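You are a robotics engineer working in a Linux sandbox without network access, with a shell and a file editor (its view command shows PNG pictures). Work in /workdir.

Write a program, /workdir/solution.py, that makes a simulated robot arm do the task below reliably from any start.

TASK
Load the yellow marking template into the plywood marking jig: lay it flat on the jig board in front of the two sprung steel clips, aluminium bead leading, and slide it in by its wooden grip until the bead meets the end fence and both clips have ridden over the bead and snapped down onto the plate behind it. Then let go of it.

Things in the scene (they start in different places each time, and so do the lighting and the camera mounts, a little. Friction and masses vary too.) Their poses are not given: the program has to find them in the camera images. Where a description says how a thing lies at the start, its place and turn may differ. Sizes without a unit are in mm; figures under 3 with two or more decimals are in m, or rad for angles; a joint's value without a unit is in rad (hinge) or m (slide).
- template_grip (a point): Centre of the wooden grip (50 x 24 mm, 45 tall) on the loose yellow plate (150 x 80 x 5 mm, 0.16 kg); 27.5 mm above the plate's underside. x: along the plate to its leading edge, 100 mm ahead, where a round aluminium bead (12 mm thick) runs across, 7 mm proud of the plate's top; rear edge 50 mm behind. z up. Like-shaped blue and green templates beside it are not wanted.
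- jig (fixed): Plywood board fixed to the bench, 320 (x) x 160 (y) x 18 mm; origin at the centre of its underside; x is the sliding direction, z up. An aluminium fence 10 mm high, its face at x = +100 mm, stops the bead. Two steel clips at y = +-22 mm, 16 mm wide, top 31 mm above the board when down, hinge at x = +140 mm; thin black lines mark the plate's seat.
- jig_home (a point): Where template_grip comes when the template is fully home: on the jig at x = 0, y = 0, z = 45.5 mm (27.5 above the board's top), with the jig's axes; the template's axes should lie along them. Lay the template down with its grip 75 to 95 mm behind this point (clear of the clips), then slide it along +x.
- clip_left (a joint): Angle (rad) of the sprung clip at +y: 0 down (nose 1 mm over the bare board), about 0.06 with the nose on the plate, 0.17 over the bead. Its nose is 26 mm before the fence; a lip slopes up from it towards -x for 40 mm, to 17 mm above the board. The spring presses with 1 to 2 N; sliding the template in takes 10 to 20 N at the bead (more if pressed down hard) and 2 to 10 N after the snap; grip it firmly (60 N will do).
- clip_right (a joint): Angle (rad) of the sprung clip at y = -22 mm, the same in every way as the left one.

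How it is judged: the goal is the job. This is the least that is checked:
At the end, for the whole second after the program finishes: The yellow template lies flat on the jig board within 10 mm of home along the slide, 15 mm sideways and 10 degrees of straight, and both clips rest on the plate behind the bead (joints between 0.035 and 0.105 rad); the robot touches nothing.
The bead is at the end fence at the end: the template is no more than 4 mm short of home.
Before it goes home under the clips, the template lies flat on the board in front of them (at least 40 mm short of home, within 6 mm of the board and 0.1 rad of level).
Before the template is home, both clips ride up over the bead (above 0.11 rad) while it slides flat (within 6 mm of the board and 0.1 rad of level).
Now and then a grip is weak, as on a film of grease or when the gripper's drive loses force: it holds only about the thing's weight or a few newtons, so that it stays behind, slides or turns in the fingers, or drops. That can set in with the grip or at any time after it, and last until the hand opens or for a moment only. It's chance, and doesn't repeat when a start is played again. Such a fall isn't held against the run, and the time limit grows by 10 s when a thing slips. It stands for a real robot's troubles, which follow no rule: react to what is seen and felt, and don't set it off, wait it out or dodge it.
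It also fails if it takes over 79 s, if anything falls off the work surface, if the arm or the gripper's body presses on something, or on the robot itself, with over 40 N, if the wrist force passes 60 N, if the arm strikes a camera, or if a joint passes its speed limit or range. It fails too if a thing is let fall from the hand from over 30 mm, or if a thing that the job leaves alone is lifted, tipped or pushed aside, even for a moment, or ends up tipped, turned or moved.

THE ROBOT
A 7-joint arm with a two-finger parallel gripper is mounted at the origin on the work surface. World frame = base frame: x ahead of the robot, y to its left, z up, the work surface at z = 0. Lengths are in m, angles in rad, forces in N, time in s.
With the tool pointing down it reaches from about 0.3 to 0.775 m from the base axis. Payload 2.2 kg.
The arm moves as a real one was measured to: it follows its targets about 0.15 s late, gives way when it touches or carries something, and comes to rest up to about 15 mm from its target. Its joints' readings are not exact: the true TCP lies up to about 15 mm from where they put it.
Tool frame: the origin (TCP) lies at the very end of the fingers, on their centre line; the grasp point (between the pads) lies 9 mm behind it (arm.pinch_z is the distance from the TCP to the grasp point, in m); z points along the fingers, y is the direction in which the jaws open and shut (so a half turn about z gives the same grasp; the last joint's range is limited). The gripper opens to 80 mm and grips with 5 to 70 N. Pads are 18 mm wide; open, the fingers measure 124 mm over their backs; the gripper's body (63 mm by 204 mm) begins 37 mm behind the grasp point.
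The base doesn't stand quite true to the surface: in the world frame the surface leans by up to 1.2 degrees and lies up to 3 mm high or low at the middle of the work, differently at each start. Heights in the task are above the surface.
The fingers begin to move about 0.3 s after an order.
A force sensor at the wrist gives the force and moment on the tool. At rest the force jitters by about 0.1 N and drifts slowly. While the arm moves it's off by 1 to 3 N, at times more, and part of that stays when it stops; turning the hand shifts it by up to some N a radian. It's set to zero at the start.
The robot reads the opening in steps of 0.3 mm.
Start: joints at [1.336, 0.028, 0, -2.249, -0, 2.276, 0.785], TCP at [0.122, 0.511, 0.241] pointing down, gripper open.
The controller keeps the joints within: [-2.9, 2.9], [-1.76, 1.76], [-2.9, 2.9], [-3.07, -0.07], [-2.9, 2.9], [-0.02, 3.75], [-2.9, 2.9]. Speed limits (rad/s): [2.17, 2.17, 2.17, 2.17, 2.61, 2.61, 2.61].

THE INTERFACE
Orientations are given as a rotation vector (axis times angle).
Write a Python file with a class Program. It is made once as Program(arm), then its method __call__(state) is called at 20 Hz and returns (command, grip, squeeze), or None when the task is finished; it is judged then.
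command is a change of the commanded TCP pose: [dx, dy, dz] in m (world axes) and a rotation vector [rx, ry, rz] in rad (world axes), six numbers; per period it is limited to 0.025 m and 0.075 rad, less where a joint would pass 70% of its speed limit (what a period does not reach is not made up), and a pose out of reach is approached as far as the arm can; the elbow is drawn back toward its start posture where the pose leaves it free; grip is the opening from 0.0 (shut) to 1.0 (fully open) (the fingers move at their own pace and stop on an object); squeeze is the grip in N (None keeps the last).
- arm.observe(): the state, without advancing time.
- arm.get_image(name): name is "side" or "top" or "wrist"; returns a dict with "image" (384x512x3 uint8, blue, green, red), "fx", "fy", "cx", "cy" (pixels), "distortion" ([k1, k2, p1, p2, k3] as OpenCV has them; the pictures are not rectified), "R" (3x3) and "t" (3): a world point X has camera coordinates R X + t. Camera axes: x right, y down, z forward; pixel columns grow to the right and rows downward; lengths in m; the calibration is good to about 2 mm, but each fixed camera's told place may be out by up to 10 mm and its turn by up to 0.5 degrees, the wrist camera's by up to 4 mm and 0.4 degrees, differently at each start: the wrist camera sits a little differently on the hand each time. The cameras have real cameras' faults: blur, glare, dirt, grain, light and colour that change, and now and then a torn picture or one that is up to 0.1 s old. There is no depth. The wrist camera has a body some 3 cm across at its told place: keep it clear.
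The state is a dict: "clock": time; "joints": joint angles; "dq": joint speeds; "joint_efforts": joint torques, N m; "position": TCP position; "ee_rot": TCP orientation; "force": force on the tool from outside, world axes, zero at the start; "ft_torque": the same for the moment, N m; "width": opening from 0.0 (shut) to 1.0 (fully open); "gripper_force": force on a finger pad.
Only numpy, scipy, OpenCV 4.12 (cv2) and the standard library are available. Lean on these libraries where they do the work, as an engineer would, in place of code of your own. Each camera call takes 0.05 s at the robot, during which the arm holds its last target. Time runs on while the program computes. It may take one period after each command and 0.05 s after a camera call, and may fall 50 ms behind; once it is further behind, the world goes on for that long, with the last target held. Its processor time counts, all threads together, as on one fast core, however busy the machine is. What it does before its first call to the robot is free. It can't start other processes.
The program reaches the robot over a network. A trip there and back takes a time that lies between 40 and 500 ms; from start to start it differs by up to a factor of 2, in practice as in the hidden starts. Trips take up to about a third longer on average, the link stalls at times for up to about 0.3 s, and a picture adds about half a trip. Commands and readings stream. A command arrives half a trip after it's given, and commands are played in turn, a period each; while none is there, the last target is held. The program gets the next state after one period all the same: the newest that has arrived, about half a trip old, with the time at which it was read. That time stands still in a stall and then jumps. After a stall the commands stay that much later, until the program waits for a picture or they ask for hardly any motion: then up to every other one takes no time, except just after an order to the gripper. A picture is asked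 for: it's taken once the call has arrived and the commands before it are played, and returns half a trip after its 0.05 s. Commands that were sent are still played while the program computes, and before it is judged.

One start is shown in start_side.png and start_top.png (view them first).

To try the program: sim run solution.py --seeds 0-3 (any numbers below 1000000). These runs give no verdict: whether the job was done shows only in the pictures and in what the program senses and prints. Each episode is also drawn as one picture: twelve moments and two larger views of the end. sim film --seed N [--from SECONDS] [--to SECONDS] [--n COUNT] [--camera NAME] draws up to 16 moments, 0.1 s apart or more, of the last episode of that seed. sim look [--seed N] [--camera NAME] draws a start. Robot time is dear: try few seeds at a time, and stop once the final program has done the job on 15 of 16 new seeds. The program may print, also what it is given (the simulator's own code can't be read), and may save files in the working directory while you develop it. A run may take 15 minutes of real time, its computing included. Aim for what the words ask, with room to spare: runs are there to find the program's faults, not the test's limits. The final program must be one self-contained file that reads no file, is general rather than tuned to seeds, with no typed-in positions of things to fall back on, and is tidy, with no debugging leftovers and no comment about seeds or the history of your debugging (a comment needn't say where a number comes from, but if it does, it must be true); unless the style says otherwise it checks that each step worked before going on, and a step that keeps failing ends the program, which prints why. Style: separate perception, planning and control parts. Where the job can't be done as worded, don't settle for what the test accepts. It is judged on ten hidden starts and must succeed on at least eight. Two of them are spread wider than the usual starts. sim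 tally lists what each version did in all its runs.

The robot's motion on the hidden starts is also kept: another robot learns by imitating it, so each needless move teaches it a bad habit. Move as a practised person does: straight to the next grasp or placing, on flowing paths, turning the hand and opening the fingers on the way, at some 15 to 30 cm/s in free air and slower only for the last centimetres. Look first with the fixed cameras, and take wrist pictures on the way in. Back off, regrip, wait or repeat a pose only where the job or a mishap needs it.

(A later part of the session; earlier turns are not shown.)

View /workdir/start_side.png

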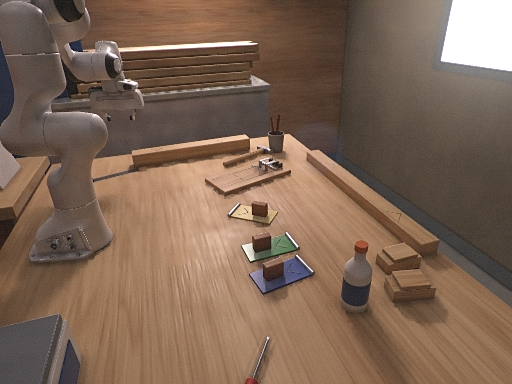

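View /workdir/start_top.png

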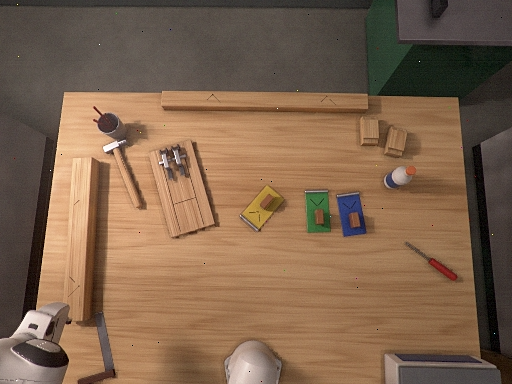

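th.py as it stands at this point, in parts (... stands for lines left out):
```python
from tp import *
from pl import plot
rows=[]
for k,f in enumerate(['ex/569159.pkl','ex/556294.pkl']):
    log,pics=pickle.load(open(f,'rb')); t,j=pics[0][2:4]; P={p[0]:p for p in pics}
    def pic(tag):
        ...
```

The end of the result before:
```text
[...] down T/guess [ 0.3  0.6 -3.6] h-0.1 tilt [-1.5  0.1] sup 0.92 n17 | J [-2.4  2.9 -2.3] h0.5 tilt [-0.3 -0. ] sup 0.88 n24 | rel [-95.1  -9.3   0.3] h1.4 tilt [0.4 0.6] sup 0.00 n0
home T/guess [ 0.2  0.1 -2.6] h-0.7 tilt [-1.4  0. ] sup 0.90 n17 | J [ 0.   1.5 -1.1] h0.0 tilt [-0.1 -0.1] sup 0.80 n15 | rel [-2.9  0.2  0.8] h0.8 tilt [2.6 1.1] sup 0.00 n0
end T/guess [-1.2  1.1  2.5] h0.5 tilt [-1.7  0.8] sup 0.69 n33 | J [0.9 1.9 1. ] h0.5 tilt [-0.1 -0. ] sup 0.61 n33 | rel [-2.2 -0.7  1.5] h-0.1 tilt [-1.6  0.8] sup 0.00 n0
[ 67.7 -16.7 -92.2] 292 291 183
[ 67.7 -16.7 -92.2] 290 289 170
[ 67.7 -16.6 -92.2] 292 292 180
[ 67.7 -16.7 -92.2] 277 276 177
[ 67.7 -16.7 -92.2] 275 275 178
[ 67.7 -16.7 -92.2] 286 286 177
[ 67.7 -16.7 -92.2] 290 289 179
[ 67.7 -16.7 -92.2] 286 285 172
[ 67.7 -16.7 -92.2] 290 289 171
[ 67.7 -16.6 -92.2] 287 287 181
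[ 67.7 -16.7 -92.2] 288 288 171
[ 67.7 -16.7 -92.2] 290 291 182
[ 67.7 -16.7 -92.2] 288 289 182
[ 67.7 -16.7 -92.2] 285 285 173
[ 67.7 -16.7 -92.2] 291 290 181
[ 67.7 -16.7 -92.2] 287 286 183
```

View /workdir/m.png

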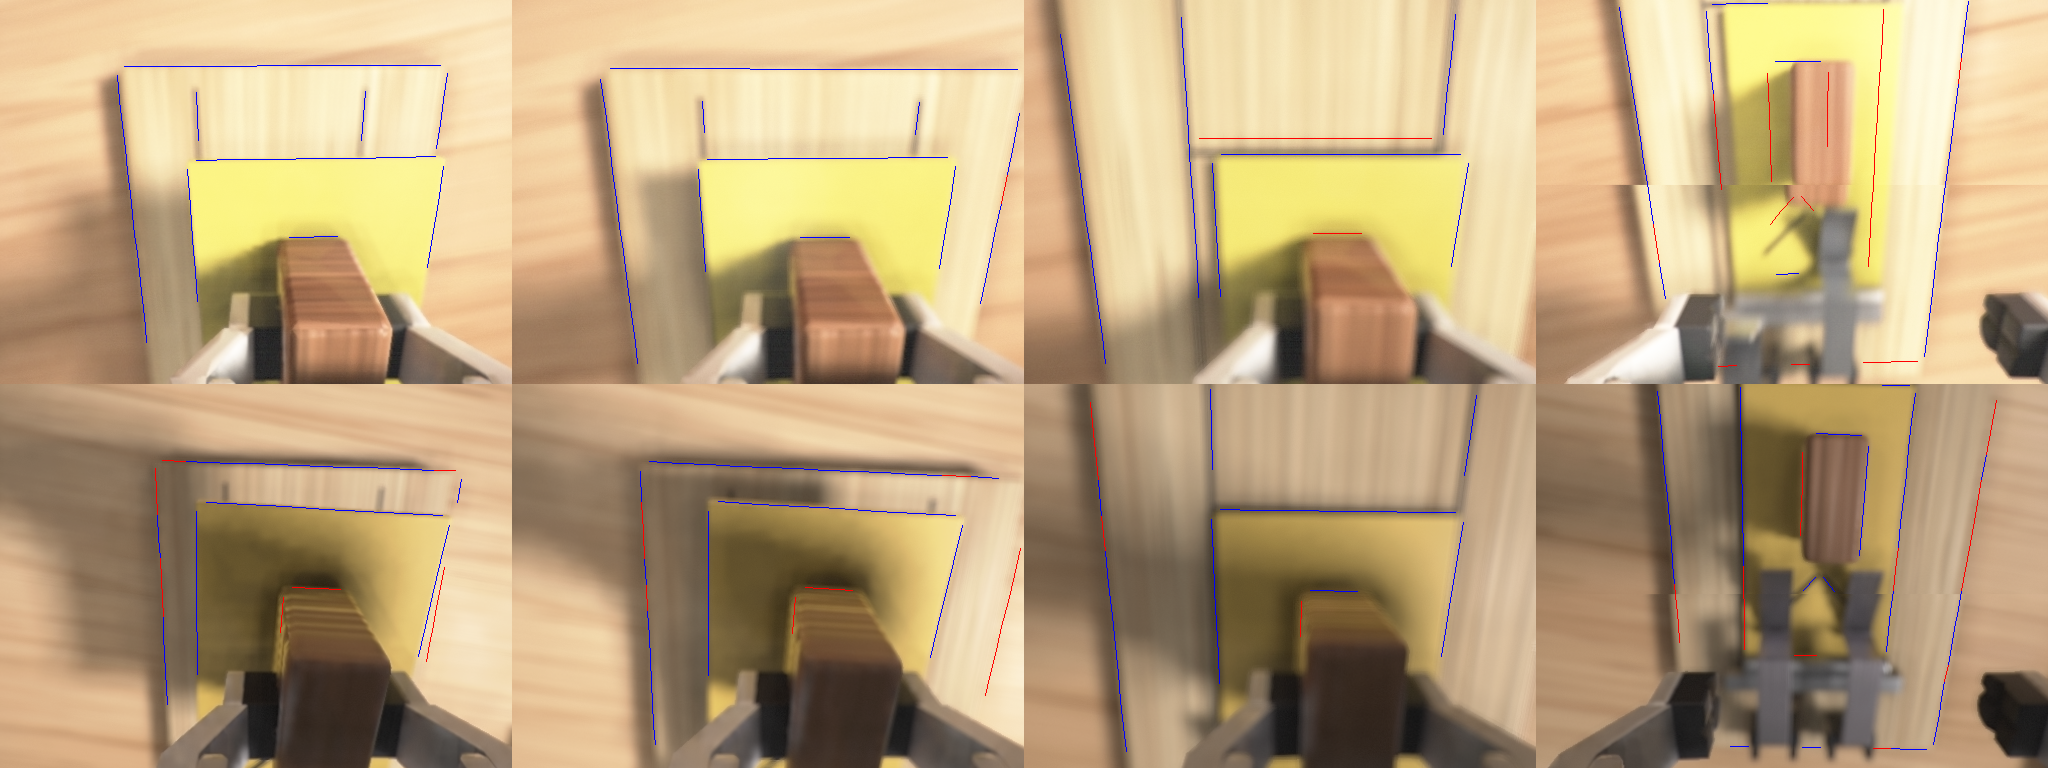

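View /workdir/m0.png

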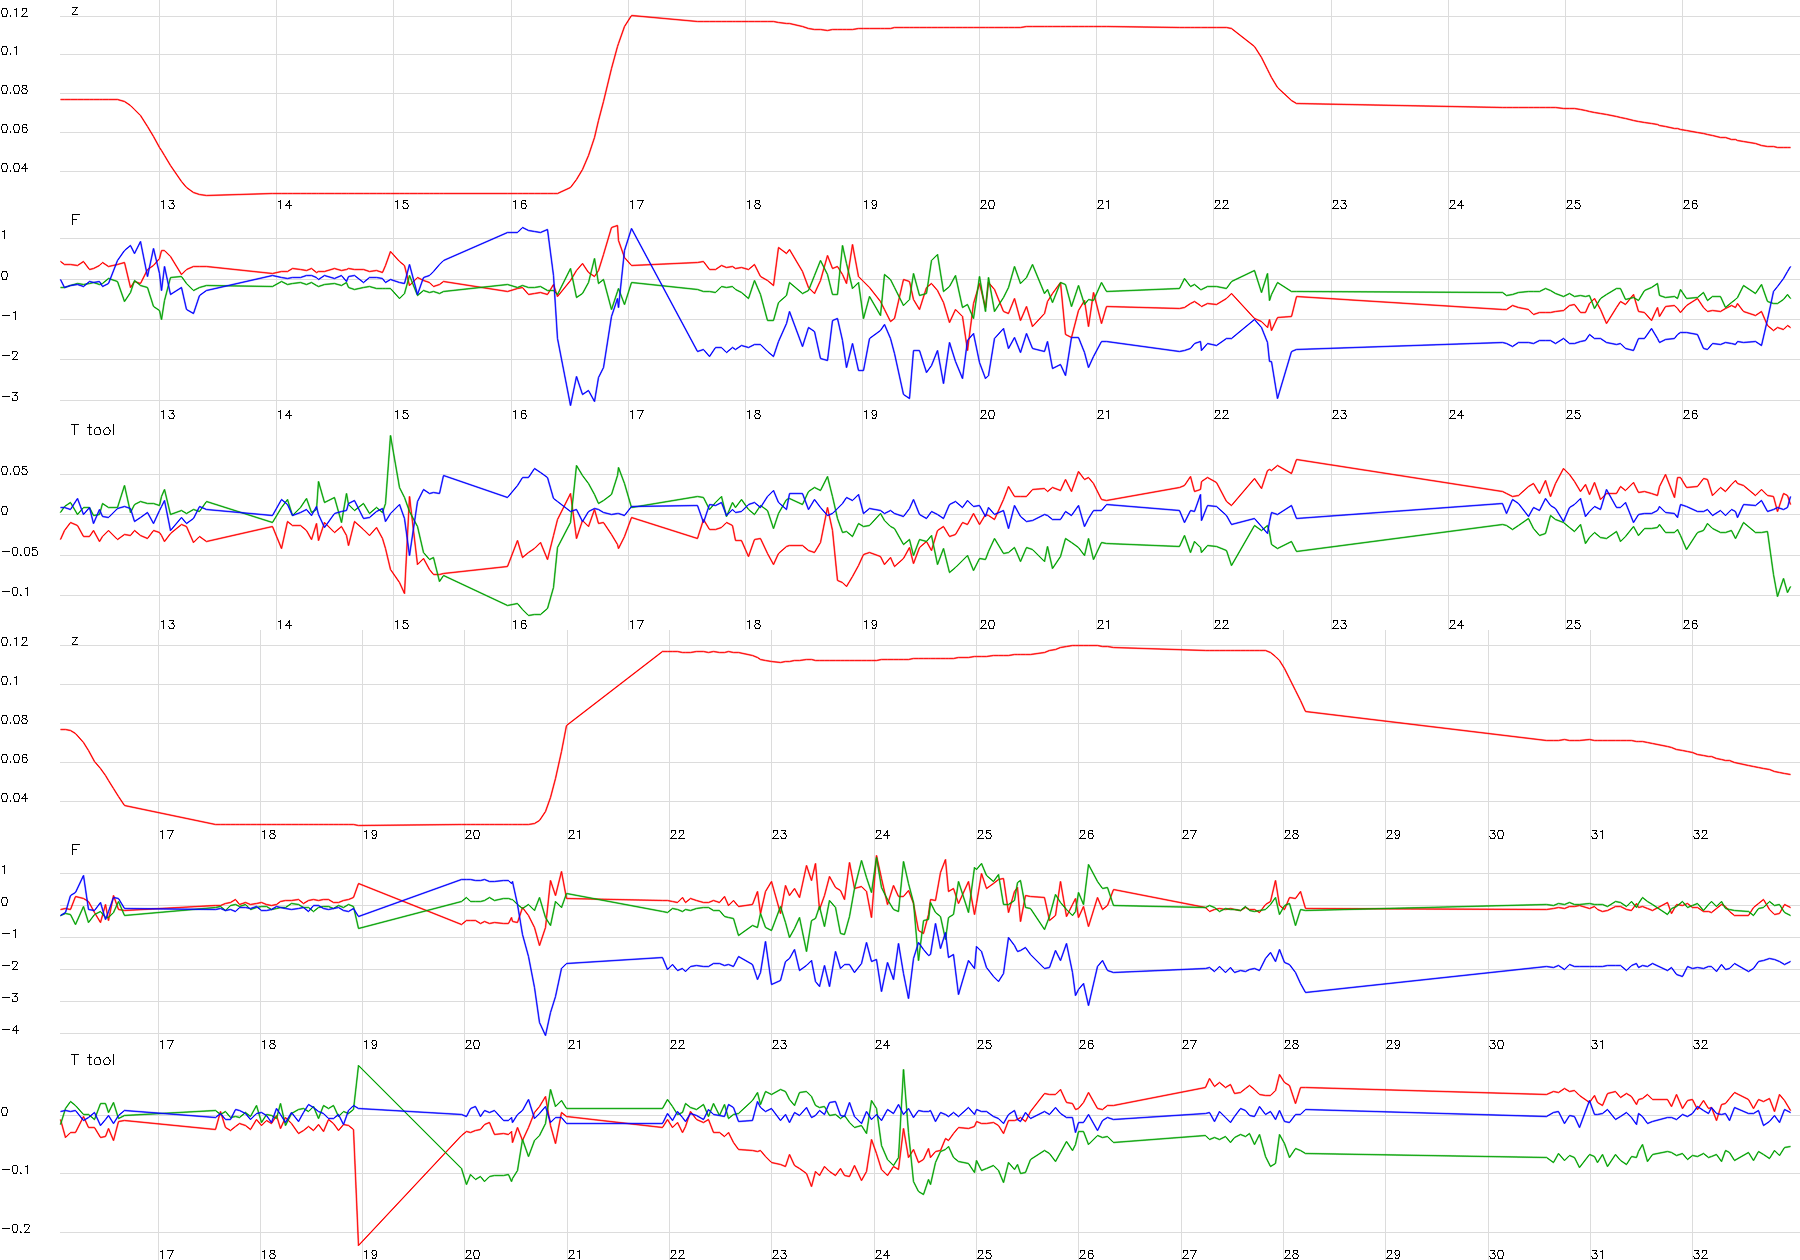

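```bash
cd /workdir; python3 - <<'E'
from tp import *
for f in ['ex/569159.pkl','ex/556294.pkl']:
    log,pics=pickle.load(open(f,'rb'))
    for p in pics[1:]:
        if p[0] in('jig1','t1','g','h1','home'):
            st=p[3]; h=pose(st['position'],st['ee_rot']); print(p[0],st['joints'].round(2),'pred q7',round(wrap(np.pi/4+np.arctan2(h[1,3],h[0,3])-heading(h)),2))
E
python3 - <<'E'
s=open('/workdir/perc.py').read()
head=s[:s.index('SEAT_Y, SEAT_X')]
rest=s[s.index('SEAT_Y, SEAT_X'):]
open('/workdir/base.txt','w').write(head+rest)
E
cat > solution.py <<'E'
"""Loads the yellow marking template into the marking jig.

Perception fits edge models of the jig and the template to the pictures, planning turns their poses
into hand poses and strokes, control streams those to the arm, and Program runs and checks the steps.
Poses are 4x4 matrices; lengths are in m.
"""
from collections import deque, namedtuple
from functools import cache
from itertools import product

import cv2
import numpy as np
from scipy.ndimage import gaussian_filter1d
from scipy.optimize import least_squares
from scipy.spatial.transform import Rotation

# ------------------------------------------------------------------------------------------ geometry

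# The template's frame lies on the plate's underside below the grip's centre and the jig's frame on
# the board's top, so the two coincide when the template is home.
BOARD_TOP, BOARD_END, BOARD_SIDE = 0.018, 0.16, 0.08
SEAT_REAR, SEAT_SIDE = -0.0515, 0.0415
PLATE_REAR, PLATE_FRONT, PLATE_SIDE, PLATE_TOP = -0.05, 0.1, 0.04, 0.005
BEAD_RADIUS = 0.006
GRIP_END, GRIP_SIDE, GRIP_TOP, GRIP_CENTRE = 0.025, 0.012, 0.05, 0.0275
FULL_OPENING = 0.08
PERIOD = 0.05


def pose(position=(0, 0, 0), rotvec=(0, 0, 0)):
    matrix = np.eye(4)
    matrix[:3, :3] = Rotation.from_rotvec(rotvec).as_matrix()
    matrix[:3, 3] = position
    return matrix


def apply(frame, points):
    return np.asarray(points) @ frame[:3, :3].T + frame[:3, 3]


def relative(frame, other):
    return np.linalg.solve(frame, other)


def rotvec_of(frame):
    return Rotation.from_matrix(frame[:3, :3]).as_rotvec()


def heading(frame):
    return np.arctan2(frame[1, 0], frame[0, 0])


def lean(frame):
    return np.arccos(np.clip(frame[2, 2], -1, 1))


def wrap(angle):
    return (angle + np.pi) % (2 * np.pi) - np.pi


def box(xs, ys, zs):
    return np.array(list(product(xs, ys, zs)), float)


# ---------------------------------------------------------------------------------------- perception

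YELLOW_EDGE, DARK_LINE, BOARD_EDGE = range(3)
GRID = 0.003
WORKSPACE = (np.array([0.2, -0.6]), (210, 400))
Fit = namedtuple("Fit", "pose support")

GRIP_SOLID = box((-GRIP_END, GRIP_END), (-GRIP_SIDE, GRIP_SIDE), (PLATE_TOP, GRIP_TOP))
PLATE_SOLID = box((PLATE_REAR, PLATE_FRONT), (-PLATE_SIDE, PLATE_SIDE), (0, PLATE_TOP))
CLIP_SOLIDS = [box((0.034, 0.15), (y - 0.008, y + 0.008), (0.008, 0.034)) for y in (-0.022, 0.022)]


def finger_solids(hand, opening):
    gap = opening * FULL_OPENING / 2
    finger = np.vstack([box((-0.011, 0.011), (gap - 0.004, gap + 0.014), (0.002, -0.018)),
                        box((-0.014, 0.014), (gap - 0.002, gap + 0.032), (-0.05,))])
    return [apply(hand, finger * (1, side, 1)) for side in (-1, 1)]


class Picture:
    """An undistorted picture with its camera. Channels: yellowness, brightness, redness, warmth."""

    def __init__(self, shot, occluders=()):
        matrix = np.array([[shot["fx"], 0, shot["cx"]], [0, shot["fy"], shot["cy"]], [0, 0, 1]])
        self.focal = shot["fx"]
        self.projection = matrix @ np.c_[shot["R"], shot["t"]]
        self.centre = -np.asarray(shot["R"]).T @ shot["t"]
        self.occluders = list(occluders)
        image = cv2.undistort(shot["image"], matrix, np.asarray(shot["distortion"])).astype(np.float32)
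        blue, green, red = cv2.split(image)
        yellow = (np.minimum(red, green) - blue - 0.7 * np.abs(red - green)) / (np.maximum(red, green) + 15)
        self.channels = cv2.merge([np.maximum(yellow, 0), np.log((blue + green + red) / 3 + 10),
                                   np.log((red + 15) / (green + 15)), np.log((red + 15) / (blue + 15))])

    def project(self, points):
        rays = points @ self.projection[:, :3].T + self.projection[:, 3]
        return rays[..., :2] / np.maximum(rays[..., 2:], 0.01)

    def clear_mask(self, solids=(), margin=0):
        """1 where neither the picture's border, the fingers nor the convex solids hide the scene."""
        mask = np.zeros(self.channels.shape[:2], np.uint8)
        mask[3:-3, 3:-3] = 1
        for solid in [*self.occluders, *solids]:
            hull = cv2.convexHull(np.round(self.project(solid)).astype(np.int32))
            cv2.fillConvexPoly(mask, hull, 0)
            if margin:
                cv2.polylines(mask, [hull], True, 0, 2 * margin)
        return mask

    def plan_view(self, area, margin, height):
        """The channels, and where they are valid, on a level grid: the area and `margin` cells round it."""
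        corner, size = area[0] - margin * GRID, tuple(cells + 2 * margin for cells in area[1])
        grid = np.array([[GRID, 0, corner[0]], [0, GRID, corner[1]], [0, 0, height], [0, 0, 1]])
        pixels_per_cell = GRID * self.focal / (self.centre[2] - height)
        smooth = cv2.GaussianBlur(self.channels, (0, 0), 0.35 * pixels_per_cell)
        flags = cv2.INTER_LINEAR | cv2.WARP_INVERSE_MAP
        view = cv2.warpPerspective(smooth, self.projection @ grid, size, flags=flags,
                                   borderMode=cv2.BORDER_REPLICATE)
        valid = cv2.warpPerspective(self.clear_mask(margin=4), self.projection @ grid, size, flags=flags)
        return view, valid.astype(np.float32)


class JigModel:
    """The seat lines and the board's outline. Seen from above, an edge has the board on its left."""
    solids = CLIP_SOLIDS

    @staticmethod
    def edges(_eye):
        x, y, inset = BOARD_END, BOARD_SIDE, 0.004
        cross_line = (DARK_LINE, (SEAT_REAR, inset - SEAT_SIDE, 0), (SEAT_REAR, SEAT_SIDE - inset, 0))
        return [(DARK_LINE, (-0.148, SEAT_SIDE, 0), (0.09, SEAT_SIDE, 0)),
                (DARK_LINE, (-0.148, -SEAT_SIDE, 0), (0.09, -SEAT_SIDE, 0)),
                cross_line, cross_line,  # counts double: little else fixes the jig lengthwise
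                (BOARD_EDGE, (inset - x, -y, 0), (x - inset, -y, 0)),
                (BOARD_EDGE, (x, inset - y, 0), (x, y - inset, 0)),
                (BOARD_EDGE, (x - inset, y, 0), (inset - x, y, 0)),
                (BOARD_EDGE, (-x, y - inset, 0), (-x, inset - y, 0))]


class TemplateModel:
    """The yellow area's bounds and the V mark. Seen from above, an edge has the yellow on its left."""
    solids = [GRIP_SOLID * (0.85, 0.6, 0.93)]

    @staticmethod
    def edges(eye):
        rear, side, top, inset = PLATE_REAR, PLATE_SIDE, PLATE_TOP, 0.003
        bead = PLATE_FRONT - 2 * BEAD_RADIUS
        edges = [(YELLOW_EDGE, (rear + inset, -side, top), (bead - inset, -side, top)),
                 (YELLOW_EDGE, (bead, inset - side, BEAD_RADIUS), (bead, side - inset, BEAD_RADIUS)),
                 (YELLOW_EDGE, (bead - inset, side, top), (rear + inset, side, top)),
                 (YELLOW_EDGE, (rear, side - inset, top), (rear, inset - side, top))]
        rounding = 0.0012
        for sign in (-1, 1):
            edges.append((DARK_LINE, (0.042, sign * 0.002, top), (0.065, sign * 0.0215, top)))
            # The grip meets the yellow at the foot of the faces that are seen and at the top of the others.
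            x, y = sign * (GRIP_END - rounding), sign * (GRIP_SIDE - rounding)
            z = top + rounding if sign * eye[0] > GRIP_END else GRIP_TOP - rounding
            edges.append((YELLOW_EDGE, (x, sign * 0.008, z), (x, -sign * 0.008, z)))
            z = top + rounding if sign * eye[1] > GRIP_SIDE else GRIP_TOP - rounding
            edges.append((YELLOW_EDGE, (-sign * 0.02, y, z), (sign * 0.02, y, z)))
        return edges


def cut_edges(edges, length):
    """Cuts (kind, start, end) edges into pieces of about `length`: their kinds, starts and ends."""
    kinds, starts, ends = [], [], []
    for kind, start, end in edges:
        count = max(1, round(np.linalg.norm(np.subtract(end, start)) / length))
        points = np.linspace(start, end, count + 1)
        kinds += [kind] * count
        starts.append(points[:-1])
        ends.append(points[1:])
    return np.array(kinds), np.vstack(starts), np.vstack(ends)


def match_edges(picture, kinds, starts, ends, reach):
    """Looks up to `reach` steps across each piece: the pixel found, the normal, the strength, the step."""
    first, last = picture.project(starts), picture.project(ends)
    along = last - first
    normals = along[:, ::-1] * (1, -1) / (np.linalg.norm(along, axis=1, keepdims=True) + 1e-9)
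    steps = np.maximum(0.6, 0.0004 * picture.focal / np.linalg.norm(starts - picture.centre, axis=1))
    offsets = np.arange(-reach - 6, reach + 7)
    across = (steps[:, None] * normals)[:, None] * offsets[:, None]
    lines = [((first + share * along)[:, None] + across).astype(np.float32) for share in np.linspace(0.05, 0.95, 8)]
    profiles = np.mean([cv2.remap(picture.channels, line, None, cv2.INTER_LINEAR, borderMode=cv2.BORDER_REPLICATE)
                        for line in lines], axis=0)
    profiles -= profiles.mean(axis=1, keepdims=True)
    slope = gaussian_filter1d(profiles, 1.8, axis=1, order=1)
    ridge = gaussian_filter1d(profiles[..., 1], 1.8, axis=1, order=2)
    # Shadow lies outside the board, so a step that is darker outside is the likelier edge.
    board = np.hypot(np.maximum(slope[..., 1], -0.5 * slope[..., 1]), 2 * slope[..., 2])
    response = np.choose(kinds[:, None], [slope[..., 0] / 0.012, ridge / 0.005, board / 0.008])
    peaks = (response > np.roll(response, 1, 1)) & (response >= np.roll(response, -1, 1)) & (abs(offsets) <= reach)
    favoured = response * peaks * np.exp(-0.5 * (offsets / reach) ** 2)
    rows, best = np.arange(len(kinds)), np.clip(favoured.argmax(axis=1), 1, len(offsets) - 2)
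    before, peak, after = (response[rows, best + k] for k in (-1, 0, 1))
    shift = offsets[best] + np.clip(0.5 * (before - after) / np.minimum(before - 2 * peak + after, -1e-6), -1, 1)
    found = (first + last) / 2 + (shift * steps)[:, None] * normals
    return found, normals, np.clip(peak * peaks[rows, best], 0, 1), steps


def fit_model(picture, model, guess, spread, solids=(), reaches=(18, 10, 5)):
    """Refines a pose, good to `spread` in its own frame (3 shifts, 3 turns), on the picture's edges.

    The support is the share of the visible pieces that have a clear edge where the pose puts them.
    """
    spread, change, support = np.array(spread), np.zeros(6), 0.0

    def moved(values):
        return guess @ pose(values[:3], values[3:])

    for reach in reaches:
        frame = moved(change)
        kinds, starts, ends = cut_edges(model.edges(apply(np.linalg.inv(frame), picture.centre)), 0.012)
        mask = picture.clear_mask(solids, 3) & picture.clear_mask([apply(frame, s) for s in model.solids])
        pixels = picture.project(apply(frame, [starts, ends])).astype(np.float32)
        seen = cv2.remap(mask, pixels, None, cv2.INTER_NEAREST).all(axis=0)
        if seen.sum() < 8:
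            return Fit(guess, 0.0)
        kinds, starts, ends = kinds[seen], starts[seen], ends[seen]
        found, normals, strength, steps = match_edges(picture, kinds, apply(frame, starts), apply(frame, ends), reach)
        trust = strength * np.where(kinds == BOARD_EDGE, 0.35, 0.7)

        def misses(values):
            return np.sum((picture.project(apply(moved(values), (starts + ends) / 2)) - found) * normals, 1) / steps

        def residuals(values):
            miss, scale = misses(values), reach / 4
            return np.r_[trust * np.sign(miss) * scale * np.sqrt(np.log1p((miss / scale) ** 2)), values / spread]

        change = least_squares(residuals, change, x_scale=spread, method="lm", xtol=1e-3, ftol=1e-3).x
        support = float(np.mean(strength * (abs(misses(change)) < 2.5)))
    return Fit(moved(change), support)


def area_round(frame, radius):
    return frame[:2, 3] - radius, (int(2 * radius / GRID),) * 2


def shifted_sum(image, points, angle, margin):
    """Sums a plan view over model points turned by `angle`, for every place of the model in the area."""
    rows, columns = np.subtract(image.shape, 2 * margin)
    total = np.zeros((rows, columns), np.float32)
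    for x, y, _ in np.round(apply(pose(rotvec=(0, 0, angle)), points) / GRID).astype(int) + margin:
        total += image[y:y + rows, x:x + columns]
    return total


def best_poses(scores, headings, area, height, count):
    """The poses at the highest separate peaks of a stack of score maps, one map to a heading."""
    scores = np.array(scores)
    top, poses = scores.max(axis=0), []
    for _ in range(count):
        column, row = cv2.minMaxLoc(top)[3]
        angle = headings[scores[:, row, column].argmax()]
        poses.append(pose((*(area[0] + GRID * np.array([column, row])), height), (0, 0, angle)))
        cv2.circle(top, (column, row), 8, -1e9, -1)
    return poses


def squash(image):
    """Scales a filter's response into (-1, 1) by its local size, which evens out light and grain."""
    return image / (np.abs(image) + np.sqrt(np.abs(cv2.blur(image * image, (25, 25))) + 1e-6))


def search_jig(picture, area, headings, height, count):
    """Likely jig poses: lines and edges that run as the model's do, and steel where the clips are."""
    margin = 62
    view, valid = picture.plan_view(area, margin, height)
    grey = cv2.GaussianBlur(view[..., 1], (0, 0), 0.7)
    dx, dy, dxx, dyy, dxy = (cv2.Sobel(grey, -1, *order) for order in ((1, 0), (0, 1), (2, 0), (0, 2), (1, 1)))
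    warmth = cv2.GaussianBlur(view[..., 3], (0, 0), 1.5)
    steel = np.tanh(2 * (1 - warmth / np.maximum(cv2.blur(warmth, (41, 41)), 0.05))) * valid
    clips = box(np.linspace(0.05, 0.13, 5), (-0.022, 0.022), (0,))
    kinds, starts, ends = cut_edges(JigModel.edges(None), 0.018)
    middles, lengthwise = (starts + ends) / 2, starts[:, 0] != ends[:, 0]

    @cache
    def responses(normal_degrees):
        c, s = float(np.cos(np.radians(normal_degrees))), float(np.sin(np.radians(normal_degrees)))
        line = cv2.dilate(squash(c * c * dxx + 2 * c * s * dxy + s * s * dyy), np.ones((2, 2)))
        return {DARK_LINE: line * valid, BOARD_EDGE: (np.abs(squash(c * dx + s * dy)) - 0.35) * valid}

    scores = []
    for angle in headings:
        score = shifted_sum(steel, clips, angle, margin)
        for pieces, turn in ((lengthwise, 90), (~lengthwise, 0)):
            for kind, response in responses(round((np.degrees(angle) + turn) % 180, 2)).items():
                score += shifted_sum(response, middles[pieces & (kinds == kind)], angle, margin)
        scores.append(score)
    return best_poses(scores, headings, area, height, count)


def search_template(picture, area, height, count):
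    """Likely template poses, both ways round: yellow rectangles of the plate's size."""
    margin = 34
    view, valid = picture.plan_view(area, margin, height + PLATE_TOP)
    yellow = cv2.GaussianBlur(np.minimum(view[..., 0], 0.6) * valid, (0, 0), 1.2)
    inside, outside = (np.vstack([box(np.linspace(-x, x, 10), (-y, y), (0,)),
                                  box((-x, x), np.linspace(-y, y, 6), (0,))])
                       for x, y in ((0.063, 0.034), (0.076, 0.047)))
    headings = np.radians(np.arange(0, 180, 6))
    scores = [shifted_sum(yellow, inside, angle, margin) - shifted_sum(yellow, outside, angle, margin)
              for angle in headings]
    middle = (PLATE_REAR + PLATE_FRONT) / 2 - BEAD_RADIUS
    return [centre @ pose(rotvec=(0, 0, turn)) @ pose((-middle, 0, 0))
            for centre in best_poses(scores, headings, area, height, count) for turn in (0, np.pi)]


def best_fit(fits):
    return max(fits, key=lambda fit: fit.support)


def spot_jig(picture):
    """The jig anywhere in a fixed camera's picture."""
    guess, = search_jig(picture, WORKSPACE, np.radians(np.arange(-180, 180, 3.75)), BOARD_TOP, 1)
    return fit_model(picture, JigModel, guess, (0.01, 0.01, 0.001, 0.003, 0.003, 0.05), reaches=(5, 4))


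def spot_template(picture):
    """The template anywhere in a fixed camera's picture."""
    return best_fit(fit_model(picture, TemplateModel, guess, (0.01, 0.01, 0.001, 0.003, 0.003, 0.1), reaches=(5, 4))
                    for guess in search_template(picture, WORKSPACE, 0, 2))


def measure_jig(picture, rough):
    """The empty jig in a wrist picture."""
    headings = heading(rough) + np.radians(np.arange(-6, 7, 2))
    return best_fit(fit_model(picture, JigModel, guess, (0.01, 0.01, 0.01, 0.02, 0.02, 0.05))
                    for height in (BOARD_TOP - 0.008, BOARD_TOP + 0.008)
                    for guess in search_jig(picture, area_round(rough, 0.05), headings, height, 1))


def track_jig(picture, jig, template):
    """The jig's pose, brought up to date from what the template leaves of it in a wrist picture."""
    hidden = [apply(template, PLATE_SOLID), apply(template, GRIP_SOLID)]
    fit = fit_model(picture, JigModel, jig, (0.004, 0.004, 0.002, 0.007, 0.007, 0.012), hidden)
    return fit.pose if fit.support > 0.45 else jig


def measure_template(picture, rough, radius, jig):
    """The template in a wrist picture: lying level on the bench or the board, or else propped up."""
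    bench, clips = jig[2, 3] - BOARD_TOP, [apply(jig, solid) for solid in CLIP_SOLIDS]
    guesses = [guess for height in (bench, bench + BOARD_TOP)
               for guess in search_template(picture, area_round(rough, radius), height, 1)]
    level = best_fit(fit_model(picture, TemplateModel, guess, (0.01, 0.01, 0.01, 0.015, 0.015, 0.1), clips)
                     for guess in guesses)
    if level.support > 0.8:
        return level
    propped = best_fit(fit_model(picture, TemplateModel, guess, (0.015, 0.015, 0.02, 0.2, 0.2, 0.1), clips,
                                 reaches=(30, 18, 10, 5)) for guess in guesses)
    return propped if propped.support > level.support + 0.1 else level


def measure_held_template(picture, expected):
    """The template between the fingers, where it can pivot about the jaws' axis."""
    return fit_model(picture, TemplateModel, expected, (0.005, 0.004, 0.005, 0.015, 0.04, 0.04))


# ------------------------------------------------------------------------------------------ planning
# A hand target has six coordinates: the TCP, the tilt from pointing down about x and y, and the yaw,
# which is not wrapped, so that it tells how far the wrist is wound.

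FREE_SPEED, TURN_SPEED, ACCELERATION = 0.28, 1.2, 0.8
WRIST_CENTRE, WRIST_RANGE, WRIST_SPEED = np.pi / 4, 2.6, 1.5
JIG_LOOK_HEIGHT, TEMPLATE_LOOK_HEIGHT, SEARCH_HEIGHT = 0.2, 0.15, 0.2
CARRY_HEIGHT, HOVER_HEIGHT = 0.095, 0.055
LAY_X = -0.085
POINTING_DOWN = pose(rotvec=(np.pi, 0, 0))
UP = np.array([0, 0, 1.0, 0, 0, 0])

Stroke = namedtuple("Stroke", "shift begin duration")


def hand_pose(target):
    return pose(target[:3], (target[3], target[4], 0)) @ pose(rotvec=(0, 0, target[5])) @ POINTING_DOWN


def hand_target(hand, near_yaw):
    upright = hand @ POINTING_DOWN
    axis = np.cross((0, 0, 1), upright[:3, 2])
    tilt = axis / np.sinc(lean(upright) / np.pi)
    yaw = heading(pose(rotvec=-tilt) @ upright)
    return np.r_[hand[:3, 3], tilt[:2], near_yaw + wrap(yaw - near_yaw)]


def wrist_angle(position, yaw):
    """About where the last joint stands for a hand that points down."""
    return WRIST_CENTRE + np.arctan2(position[1], position[0]) - yaw


def choose_yaws(yaw_now, template, jig):
    """The hand's yaws for grasping and for placing that need the least turning within the wrist's range."""
    options = []
    for halves, turns in product(range(-2, 3), range(-2, 3)):
        grasp, place = heading(template) + halves * np.pi, heading(jig) + (halves + 2 * turns) * np.pi
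        winding = max(abs(wrist_angle(template[:3, 3], grasp)),
                      *(abs(wrist_angle(apply(jig, (x, 0, 0)), place)) for x in (LAY_X, 0)))
        cost = abs(grasp - yaw_now) + 1.5 * abs(place - grasp) + 100 * max(0, winding - WRIST_RANGE)
        options.append((cost, grasp, place))
    return min(options)[1:]


def look_target(frame, x, height, yaw):
    """A hand target from which the wrist camera has the point at `x` in the frame in clear view."""
    point = apply(frame, (x, 0, 0))
    back = 0.3 * height - 0.045
    return np.array([point[0] + back * np.cos(yaw), point[1] + back * np.sin(yaw), point[2] + height, 0, 0, yaw])


def grasp_target(template, yaw, pinch_z):
    half_turns = round((yaw - heading(template)) / np.pi)
    return hand_target(template @ hand_pose([0, 0, GRIP_CENTRE - pinch_z, 0, 0, half_turns * np.pi]), yaw)


def closed_grasp(template, hand):
    """The hand's pose in the template's frame once the jaws have centred and squared the grip."""
    x, _, z, _, pitch, yaw = hand_target(relative(template, hand), 0)
    return hand_pose([x, 0, z, 0, pitch, round(yaw / np.pi) * np.pi])


def lies_on_slide(seat):
    """Whether a template with this pose in the jig's frame can be slid home as it lies."""
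    x, y, z = seat[:3, 3]
    return -0.15 < x < 0.012 and abs(y) < 0.025 and abs(z) < 0.009 and lean(seat) < 0.1 and abs(heading(seat)) < 0.3


def stroke(shift, begin=0.0, speed=FREE_SPEED, at_least=0.0):
    """A straight, eased move. Strokes that overlap in time add up to a rounded path."""
    distance = np.linalg.norm(shift[:3])
    cruise = max(distance / speed, np.linalg.norm(shift[3:]) / TURN_SPEED, at_least)
    return Stroke(shift, begin, max(cruise + 0.5, 2.4 * np.sqrt(distance / ACCELERATION) * (cruise < 0.5)))


def progress(time, duration):
    """The share of a stroke done: its speed rises and falls as a cosine and is even in between."""
    ramp, time = min(0.5, duration / 2), np.clip(time, 0, duration)

    def run_up(t):
        return (t - ramp / np.pi * np.sin(np.pi * t / ramp)) / 2 if t < ramp else t - ramp / 2

    total = duration - ramp
    return run_up(time) / total if time < duration / 2 else 1 - run_up(duration - time) / total


def travel(start, goal, begin=0.0):
    wind = abs(wrist_angle(goal, goal[5]) - wrist_angle(start, start[5]))
    return stroke(goal - start, begin, at_least=wind / WRIST_SPEED)


def plan_approach(start, goal):
    """Lines the hand up early, then comes down along the fingers' direction."""
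    plunge = np.r_[hand_pose(goal)[:3, 2] * max(start[2] - goal[2], 0.06), 0, 0, 0]
    line_up = travel(start, goal - plunge)
    return [line_up, stroke(plunge, max(0.0, line_up.duration - 0.55), speed=0.16)]


def plan_arch(start, goal, height):
    """Up to `height`, across while turning, and down to the goal, with rounded corners."""
    rise, fall = max(0.0, height - start[2]), max(0.0, height - goal[2])
    lift = stroke(rise * UP)
    across = travel(start + rise * UP, goal + fall * UP, 0.5 * lift.duration * (rise > 0.02))
    drop = stroke(-fall * UP)
    return [lift, across, drop._replace(begin=max(across.begin, across.begin + across.duration - 0.85 * drop.duration))]


# ------------------------------------------------------------------------------------------- control

OPEN, FIRM_SQUEEZE, LIGHT_SQUEEZE = 0.75, 60.0, 12.0
GRIP_WIDTH = 2 * GRIP_SIDE / FULL_OPENING
PRESS_FORCE, FENCE_FORCE, JAM_FORCE, BUMP_FORCE = 5.0, 14.0, 30.0, 15.0


class Controller:
    """Streams targets to the arm. Its moves are generators that yield one command a period."""
    LAG = 1.0           # a reading may show a target as old as this
    TRIM_GAIN = 0.7     # 1/s
    PRESS_GAIN = 0.0005  # m/s for each N
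    TRIM_LIMIT = np.array([0.015, 0.015, 0.015, 0.04, 0.04, 0.04])

    def __init__(self, state):
        self.state = state
        self.target = hand_target(self.hand, wrist_angle(state["position"], state["joints"][6]))
        self.sent = self.target.copy()
        self.trim = np.zeros(6)
        self.recent = deque([(state["clock"], self.target)])
        self.grip, self.squeeze = 1.0, FIRM_SQUEEZE
        self.tare()

    @property
    def hand(self):
        return pose(self.state["position"], self.state["ee_rot"])

    @property
    def reached(self):
        return hand_target(self.hand, self.target[5])

    @property
    def force(self):
        return self.state["force"] - self.force_zero

    @property
    def holding(self):
        return abs(self.state["width"] - GRIP_WIDTH) < 0.07

    def tare(self):
        self.force_zero = np.array(self.state["force"])

    def update_trim(self, free):
        """Works off the arm's droop: the part of its error that running late doesn't explain."""
        clock = self.state["clock"]
        while len(self.recent) > 1 and self.recent[1][0] < clock - self.LAG:
            self.recent.popleft()
        if clock > self.recent[-1][0]:
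            targets, reached = np.array([target for _, target in self.recent]), self.reached
            error = reached - np.clip(reached, targets.min(axis=0), targets.max(axis=0))
            if free is not None:
                error[:3] = free * (free @ (reached - self.target)[:3])
            self.trim = np.clip(self.trim - self.TRIM_GAIN * PERIOD * error, -self.TRIM_LIMIT, self.TRIM_LIMIT)

    def step(self, target, free=None):
        """One period. In contact, `free` is the one direction (or zero) in which the place is trimmed."""
        self.update_trim(free)
        self.target = np.array(target)
        self.recent.append((self.state["clock"], self.target))
        wanted = self.target + self.trim
        turn = rotvec_of(hand_pose(wanted) @ np.linalg.inv(hand_pose(self.sent)))
        command, self.sent = np.r_[(wanted - self.sent)[:3], turn], wanted
        yield command, self.grip, self.squeeze

    def hold(self, seconds, until=lambda: False, free=None):
        """Keeps still, at most for `seconds`; tells whether `until` came true."""
        for _ in range(round(seconds / PERIOD)):
            if until():
                return True
            yield from self.step(self.target, free)
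        return until()

    def follow(self, strokes, stop=lambda: False, free=None, extra=lambda: 0):
        """Plays the strokes, plus `extra`; brakes along the path if `stop` comes true, and then returns False."""
        start, time, rate, stopped = self.target, 0.0, 1.0, False
        while time < max(s.begin + s.duration for s in strokes) and rate > 0.1:
            stopped = stopped or stop()
            rate -= 0.2 * stopped
            time += rate * PERIOD
            shift = sum(s.shift * progress(time - s.begin, s.duration) for s in strokes)
            yield from self.step(start + shift + extra(), free)
        return not stopped

    def press_step(self, lowest):
        """The next change of height that keeps the load pressed lightly on to what is below it."""
        change = np.clip(self.PRESS_GAIN * (self.force[2] - PRESS_FORCE), -0.01, 0.01) * PERIOD
        return UP * (max(change, 0) if self.target[2] < lowest else change)

    def close(self):
        """Closes on the grip; tells whether it is held firmly."""
        self.grip, self.squeeze = 0.0, FIRM_SQUEEZE
        return (yield from self.hold(2.2, lambda: self.holding and self.state["gripper_force"] > 0.6 * FIRM_SQUEEZE,
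                                     np.zeros(3)))

    def release(self):
        """Takes the load off the arm, which would otherwise spring forward, and opens the fingers."""
        slack = np.r_[(self.reached - self.target)[:3], 0, 0, 0]
        size = np.linalg.norm(slack)
        if size > 0.004 and np.linalg.norm(self.force) > 4:
            yield from self.follow([Stroke(slack * (1 - 0.003 / size), 0, 0.4)], free=np.zeros(3))
        self.grip = OPEN
        return (yield from self.hold(2.5, lambda: self.state["width"] > GRIP_WIDTH + 0.1, np.zeros(3)))


# ---------------------------------------------------------------------------------------------- task

class Mishap(Exception):
    """A step went wrong; the template has to be found and taken again."""


class Failure(Exception):
    """The job can't go on."""


class Program:
    TRIES = 5
    GOOD_SUPPORT = 0.6

    def __init__(self, arm):
        self.arm = arm
        self.control = self.steps = None
        self.jig = self.template = self.grasp = None

    def __call__(self, state):
        if self.control is None:
            self.control, self.steps = Controller(state), self.run()
        self.control.state = state
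        try:
            return next(self.steps, None)
        except Failure as failure:
            print(f"Giving up: {failure}")
            return None

    def run(self):
        self.jig, self.template = self.survey(jig=spot_jig, template=spot_template)
        yield from self.inspect_jig()
        yaw = choose_yaws(self.control.target[5], self.template, self.jig)[0]
        yield from self.inspect_template(TEMPLATE_LOOK_HEIGHT, yaw)
        for _ in range(self.TRIES):
            felt_fence = False
            try:
                yield from self.load()
                felt_fence = True
            except Mishap as mishap:
                print(f"Mishap: {mishap}")
            if not (yield from self.control.release()):
                raise Failure("the fingers don't open")
            yield from self.inspect_template(SEARCH_HEIGHT, self.control.target[5])
            seat = relative(self.jig, self.template)
            place = f"{1000 * seat[0, 3]:+.1f} mm along, {1000 * seat[1, 3]:+.1f} mm across, " \
                    f"{np.degrees(heading(seat)):+.1f} degrees from home"
            if (lies_on_slide(seat) and seat[0, 3] > (-0.004 if felt_fence else -0.001)
                    and abs(seat[1, 3]) < 0.008 and abs(heading(seat)) < 0.09):
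                print(f"The template is loaded: seen {place}")
                return
            print(f"The template is not loaded yet: seen {place}")
        raise Failure(f"the template is not home after {self.TRIES} tries")

    def load(self):
        seat = relative(self.jig, self.template)
        on_slide = lies_on_slide(seat)
        if on_slide:
            self.template = self.jig @ pose(seat[:3, 3] * (1, 1, 0), (0, 0, heading(seat)))
        grasp_yaw, place_yaw = choose_yaws(self.control.target[5], self.template, self.jig)
        yield from self.pick(grasp_yaw)
        if not on_slide:
            yield from self.carry(place_yaw)
            yield from self.check_hold()
            yield from self.lay()
        yield from self.slide()

    # Looking

    def survey(self, **finders):
        """Rough poses from the fixed cameras, one for each finder."""
        poses = {}
        for camera in ("top", "top", "side", "top", "side"):
            picture = Picture(self.arm.get_image(camera))
            for name in finders.keys() - poses.keys():
                fit = finders[name](picture)
                if fit.support > self.GOOD_SUPPORT:
                    poses[name] = fit.pose
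            if len(poses) == len(finders):
                return [poses[name] for name in finders]
        raise Failure(f"the fixed cameras don't show the {' or the '.join(finders.keys() - poses.keys())}")

    def look(self, measure):
        """A fit to a wrist picture and that picture; a poor one, such as a torn one, is taken again."""
        control, results = self.control, []
        yield from control.hold(0.15)
        for _ in range(2):
            shot = self.arm.get_image("wrist")
            control.state = self.arm.observe()
            picture = Picture(shot, finger_solids(control.hand, control.state["width"]))
            results.append((measure(picture), picture))
            if results[-1][0].support > self.GOOD_SUPPORT + 0.1:
                break
        return max(results, key=lambda result: result[0].support)

    def inspect_jig(self):
        """Measures the jig on the way to the template, with the hand turned no further than it has to go anyway."""
        control = self.control
        for _ in range(2):
            yaw = np.median([control.target[5], *choose_yaws(control.target[5], self.template, self.jig)])
            yield from control.follow([travel(control.target, look_target(self.jig, -0.04, JIG_LOOK_HEIGHT, yaw))])
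            fit, _ = yield from self.look(lambda picture: measure_jig(picture, self.jig))
            if fit.support > self.GOOD_SUPPORT:
                self.jig = fit.pose
                return
            self.jig, = self.survey(jig=spot_jig)
        raise Failure("the wrist camera doesn't show the jig")

    def inspect_template(self, height, yaw):
        """Measures the template from above where it is thought to be, or else where the fixed cameras see it."""
        control = self.control
        for _ in range(3):
            goal = look_target(self.template, 0.015, height, yaw)
            low = control.target[2] < goal[2] - 0.05
            yield from control.follow(plan_arch(control.target, goal, goal[2]) if low
                                      else [travel(control.target, goal)])
            fit, picture = yield from self.look(
                lambda picture: measure_template(picture, self.template, 0.6 * height, self.jig))
            control.tare()
            if fit.support > self.GOOD_SUPPORT:
                self.template = fit.pose
                if lies_on_slide(relative(self.jig, self.template)):
                    self.jig = track_jig(picture, self.jig, self.template)
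                return
            self.template, = self.survey(template=spot_template)
            height = SEARCH_HEIGHT
        raise Failure("the wrist camera doesn't show the template")

    # Handling

    def target_for(self, x, height, near_yaw=None):
        """The hand target that holds the template straight, `x` from home and `height` above the board."""
        near_yaw = self.control.target[5] if near_yaw is None else near_yaw
        return hand_target(self.jig @ pose((x, 0, height)) @ self.grasp, near_yaw)

    def held_seat(self):
        """Where the template is in the jig's frame if it sits in the hand as it did."""
        return relative(self.jig, self.control.hand @ np.linalg.inv(self.grasp))[:3, 3]

    def bumped(self):
        return np.linalg.norm(self.control.force) > BUMP_FORCE

    def pick(self, yaw):
        control = self.control
        if lean(self.template) > 0.6:
            raise Failure("the template lies too steeply to be grasped")
        control.grip = OPEN
        goal = grasp_target(self.template, yaw, self.arm.pinch_z)
        if not (yield from control.follow(plan_approach(control.target, goal), self.bumped)):
            raise Mishap("the fingers met something on the way to the grip")
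        if not (yield from control.close()):
            raise Mishap("the fingers have no firm hold of the grip")
        self.grasp = closed_grasp(self.template, control.hand)

    def carry(self, yaw):
        control = self.control
        goal = self.target_for(LAY_X, HOVER_HEIGHT, yaw)
        height = goal[2] + CARRY_HEIGHT - HOVER_HEIGHT - BOARD_TOP
        last_held = deque([self.template], maxlen=5)

        def in_trouble():
            if control.holding:
                last_held.append(control.hand @ np.linalg.inv(self.grasp))
            return not control.holding or self.bumped()

        if (yield from control.follow(plan_arch(control.target, goal, max(height, control.target[2] + 0.06)),
                                      in_trouble)):
            return
        if control.holding:
            yield from self.put_down()
            raise Mishap("the template struck something")
        self.note_fall(last_held[0])
        raise Mishap("the template slipped out of the fingers")

    def note_fall(self, frame):
        self.template = pose((*frame[:2, 3], self.jig[2, 3] - BOARD_TOP), (0, 0, heading(frame)))

    def check_hold(self):
        """Measures the template in the hand and the jig below it in one picture."""
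        control = self.control

        def expected():
            return control.hand @ np.linalg.inv(self.grasp)

        fit, picture = yield from self.look(lambda picture: measure_held_template(picture, expected()))
        if not control.holding:
            self.note_fall(expected())
            raise Mishap("the template slipped out of the fingers")
        slip = relative(expected(), fit.pose)
        if fit.support < self.GOOD_SUPPORT or np.linalg.norm(slip[:3, 3]) > 0.012 or lean(slip) > 0.1:
            yield from self.put_down()
            raise Mishap("the template moved in the fingers")
        control.tare()
        self.grasp = relative(fit.pose, control.hand)
        self.jig = track_jig(picture, self.jig, fit.pose)

    def put_down(self):
        """Lowers a template that hangs askew until it lies, easing the grip so that it can right itself."""
        control = self.control
        for _ in range(round(8 / PERIOD)):
            load = control.force[2]
            if load > 2 or self.held_seat()[2] < 0.02:
                control.squeeze = LIGHT_SQUEEZE
            eased = control.state["gripper_force"] < 1.5 * LIGHT_SQUEEZE
            if (load > PRESS_FORCE and eased) or not control.holding or self.held_seat()[2] < -BOARD_TOP - 0.005:
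                break
            speed = 0 if load > PRESS_FORCE else 0.03 if self.held_seat()[2] > 0.03 else 0.015
            yield from control.step(control.target - speed * PERIOD * UP, np.zeros(3))
        self.note_fall(control.hand @ np.linalg.inv(self.grasp))

    def lay(self):
        control = self.control
        self.template = self.jig @ pose((LAY_X, 0, 0))
        goal = self.target_for(LAY_X, -0.003)
        shift = goal - control.target
        yield from control.follow([stroke(shift * (1 - UP)), stroke(shift * UP, speed=0.07)],
                                  lambda: self.bumped() or not control.holding)
        for _ in range(round(4 / PERIOD)):
            if not control.holding:
                raise Mishap("the template slipped out of the fingers")
            if control.force[2] > 2.5:
                break
            yield from control.step(control.target + control.press_step(goal[2] - 0.012), self.jig[:3, 1])
        else:
            raise Mishap("the board was not felt under the template")
        if self.held_seat()[2] > 0.008:
            yield from self.put_down()
            raise Mishap("the template touched down askew")

    def slide(self):
        """Slides the template in, pressed lightly on the board, until the fence stops it."""
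        control = self.control
        ahead, across = np.r_[self.jig[:3, 0], 0, 0, 0], self.jig[:3, 1]
        # The arm gives about 1 mm for each N, so its target has to pass home to push on the fence.
        shift = self.target_for(0.012, 0) - control.target
        push = ahead * (ahead @ shift)
        lowest, sunk = self.target_for(0, -0.016)[2], np.zeros(6)
        places = deque(maxlen=8)

        def resistance():
            return -control.force @ ahead[:3]

        def in_trouble():
            return not control.holding or resistance() > JAM_FORCE or self.held_seat()[0] > 0.01

        def press():
            return np.add(sunk, control.press_step(lowest), out=sunk)

        self.template = self.jig @ pose((-0.02, 0, 0))
        yield from control.follow([stroke((shift - push) * (1 - UP), speed=0.04), stroke(push, speed=0.055)],
                                  in_trouble, across, press)
        for _ in range(round(4 / PERIOD)):
            if not places or control.state["clock"] > places[-1][0]:
                places.append((control.state["clock"], self.held_seat()[0]))
            x = places[-1][1]
            stopped = len(places) == places.maxlen and x - places[0][1] < 0.001
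            if control.holding and abs(x) < 0.01 and resistance() > (FENCE_FORCE if stopped else JAM_FORCE):
                return
            if in_trouble():
                break
            creep = 0.008 * (resistance() < FENCE_FORCE or x < -0.01)
            yield from control.step(control.target + creep * PERIOD * ahead + control.press_step(lowest), across)
        raise Mishap("the template jams" if resistance() > JAM_FORCE else "the grip slid in the fingers")
E
cat > wrap.txt <<'E'


# ---- development wrapper
import pickle, os, time as _time
_Base = Program
_fit = fit_model
class _Arm:
    def __init__(s, arm, owner): s.a, s.o, s.pinch_z = arm, owner, arm.pinch_z
    def observe(s): return s.a.observe()
    def get_image(s, n):
        im = s.a.get_image(n); s.o.pics.append((n, im, s.a.observe(), s.o.phase, s.o.jig, s.o.template, s.o.grasp)); return im
class Program(_Base):
    def __init__(s, arm):
        s.log, s.pics, s.phase = [], [], ''
        super().__init__(_Arm(arm, s))
        for name in 'inspect_jig inspect_template pick carry check_hold put_down lay slide'.split():
            setattr(s, name, s.traced(name, getattr(s, name)))
    def traced(s, name, f):
        def g(*a):
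            s.phase = name; t = s.control.state['clock']; s.t0 = t
            try: return (yield from f(*a))
            finally:
                c = s.control; txt = ''
                if name in ('check_hold', 'lay', 'slide', 'put_down'): txt = 'seat %s' % np.round(1000 * s.held_seat(), 1)
                if name == 'pick' and s.grasp is not None: txt = 'hand in template %s' % np.round(hand_target(relative(s.template, c.hand), 0) * [1e3, 1e3, 1e3, 57.3, 57.3, 57.3], 1)
                print('%-16s %5.1f-%5.1f F %s %s' % (name, t, c.state['clock'], np.round(c.force, 1), txt))
        return g
    def look(s, measure):
        def m(p):
            f = measure(p); print('   fit', np.round(1000 * f.pose[:3, 3], 1), np.round(np.degrees([heading(f.pose), lean(f.pose)]), 1), round(f.support, 2)); return f
        return (yield from super().look(m))
    def __call__(s, st):
        r = super().__call__(st)
        c = s.control
        s.log.append((st, c.target.copy(), c.trim.copy(), c.grip, s.phase, c.force.copy()))
        if r is None:
            n = 'logs/%d_%d.pkl' % (_time.time() % 100000, os.getpid()); pickle.dump((s.log, s.pics, s.jig, s.template), open(n, 'wb')); print(n)
            return None
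        return s.inject(r)
    def inject(s, r): return r
E
mkdir -p logs; cat solution.py wrap.txt > dev.py; python3 - <<'E'
import sys; sys.path.insert(0,'/workdir')
from solution import *
import glob,pickle,time
for f in sorted(glob.glob('/workdir/data/cap_*')):
    d=pickle.load(open(f,'rb')); t=time.time(); p=Picture(d['top']); j=spot_jig(p); T=spot_template(p); t=time.time()-t
    p=Picture(d['side']); j2=spot_jig(p); T2=spot_template(p)
    e=lambda a,b:(round(np.linalg.norm(a.pose[:2,3]-b.pose[:2,3])*1000),round(np.degrees(wrap(heading(a.pose)-heading(b.pose)))),round(b.support,2))
    w=Picture(d['wrist']); r=pose((0.12,0.49,0.018),(0,0,1.3))
    print(j.pose[:2,3].round(3),round(j.support,2),T.pose[:2,3].round(3),round(T.support,2),round(t,2),e(j,j2),e(T,T2),np.round(choose_yaws(1.336,T.pose,j.pose),2),'null',round(measure_jig(w,r).support,2),round(measure_template(w,r,.12,j.pose).support,2))
E
```

```text
jig1 [ 0.48  0.23 -0.21 -2.06  0.07  2.3   1.19] pred q7 1.24
t1 [-0.01  0.31 -0.11 -2.14  0.06  2.42  0.12] pred q7 0.16
g [-0.09  0.57 -0.03 -2.11  0.04  2.67  0.12] pred q7 0.14
h1 [ 0.07  0.3   0.26 -2.27 -0.13  2.53 -1.72] pred q7 -1.82
home [ 0.26  0.6   0.01 -1.94  0.01  2.46 -1.89] pred q7 -1.88
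jig1 [ 0.75  0.11 -0.19 -2.2   0.02  2.31  1.13] pred q7 1.15
t1 [-0.29  0.42 -0.17 -1.97  0.11  2.4   0.1 ] pred q7 0.17
g [-0.41  0.66 -0.04 -1.94  0.05  2.58  0.11] pred q7 0.15
h1 [ 0.26  0.18  0.34 -2.45 -0.12  2.62 -1.82] pred q7 -1.91
home [ 0.54  0.54  0.01 -2.08 -0.    2.57 -1.96] pred q7 -1.96
[0.584 0.16 ] 0.99 [ 0.569 -0.072] 1.0 0.7 (10, 0, 0.91) (8, 3, 0.94) [0.47 2.95] null 0.18 0.41
[0.589 0.175] 0.97 [ 0.543 -0.092] 1.0 0.79 (34, 2, 0.91) (30, 2, 1.0) [0.88 3.51] null 0.21 0.36
[0.547 0.271] 0.98 [ 0.475 -0.314] 1.0 0.81 (450, 82, 0.48) (3, -1, 0.98) [ 1.05 -0.15] null 0.22 0.21
[0.606 0.188] 0.98 [ 0.524 -0.07 ] 1.0 0.81 (717, -99, 0.65) (144, -15, 0.88) [-0.15 -0.16] null 0.2 0.32
[0.613 0.184] 0.91 [ 0.54  -0.076] 1.0 0.82 (385, -90, 0.69) (7, -1, 1.0) [1.4  3.11] null 0.18 0.2
[0.482 0.295] 0.96 [ 0.556 -0.267] 1.0 0.71 (411, 98, 0.58) (5, 0, 0.97) [0.12 3.29] null 0.2 0.21
[0.518 0.207] 0.94 [ 0.586 -0.327] 1.0 0.78 (25, 2, 0.85) (12, 0, 0.78) [2.09 0.02] null 0.24 0.19
[0.541 0.23 ] 0.98 [ 0.498 -0.254] 1.0 0.78 (319, 88, 0.59) (8, -1, 0.83) [ 1.09 -0.06] null 0.2 0.33
[0.571 0.293] 0.98 [ 0.372 -0.262] 1.0 0.58 (21, 1, 0.86) (6, -2, 0.94) [2.18 3.41] null 0.2 0.13
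[0.566 0.17 ] 1.0 [ 0.511 -0.041] 1.0 0.7 (21, 1, 0.91) (20, -1, 0.87) [1.54 3.4 ] null 0.2 0.08
[0.599 0.258] 0.96 [ 0.474 -0.258] 1.0 0.61 (31, 1, 0.81) (16, 1, 0.69) [ 0.69 -0.13] null 0.2 0.24
[0.479 0.225] 0.74 [ 0.503 -0.281] 1.0 0.78 (426, -101, 0.7) (13, -1, 0.78) [ 2.2  -0.18] null 0.2 0.33
[0.593 0.155] 0.9 [ 0.536 -0.045] 1.0 0.81 (441, 88, 0.76) (16, -2, 0.94) [ 0.1  -0.04] null 0.23 0.31
[0.584 0.256] 0.99 [0.528 0.062] 1.0 0.84 (15, -2, 0.96) (18, -5, 0.92) [2.45 3.05] null 0.19 0.28
[0.459 0.169] 0.99 [ 0.385 -0.295] 1.0 0.59 (594, -98, 0.77) (14, -2, 0.98) [2.23 3.02] null 0.24 0.08
[0.635 0.148] 0.98 [ 0.586 -0.1  ] 0.99 0.54 (14, 0, 0.85) (18, -2, 0.95) [2.34 2.97] null 0.2 0.13
```

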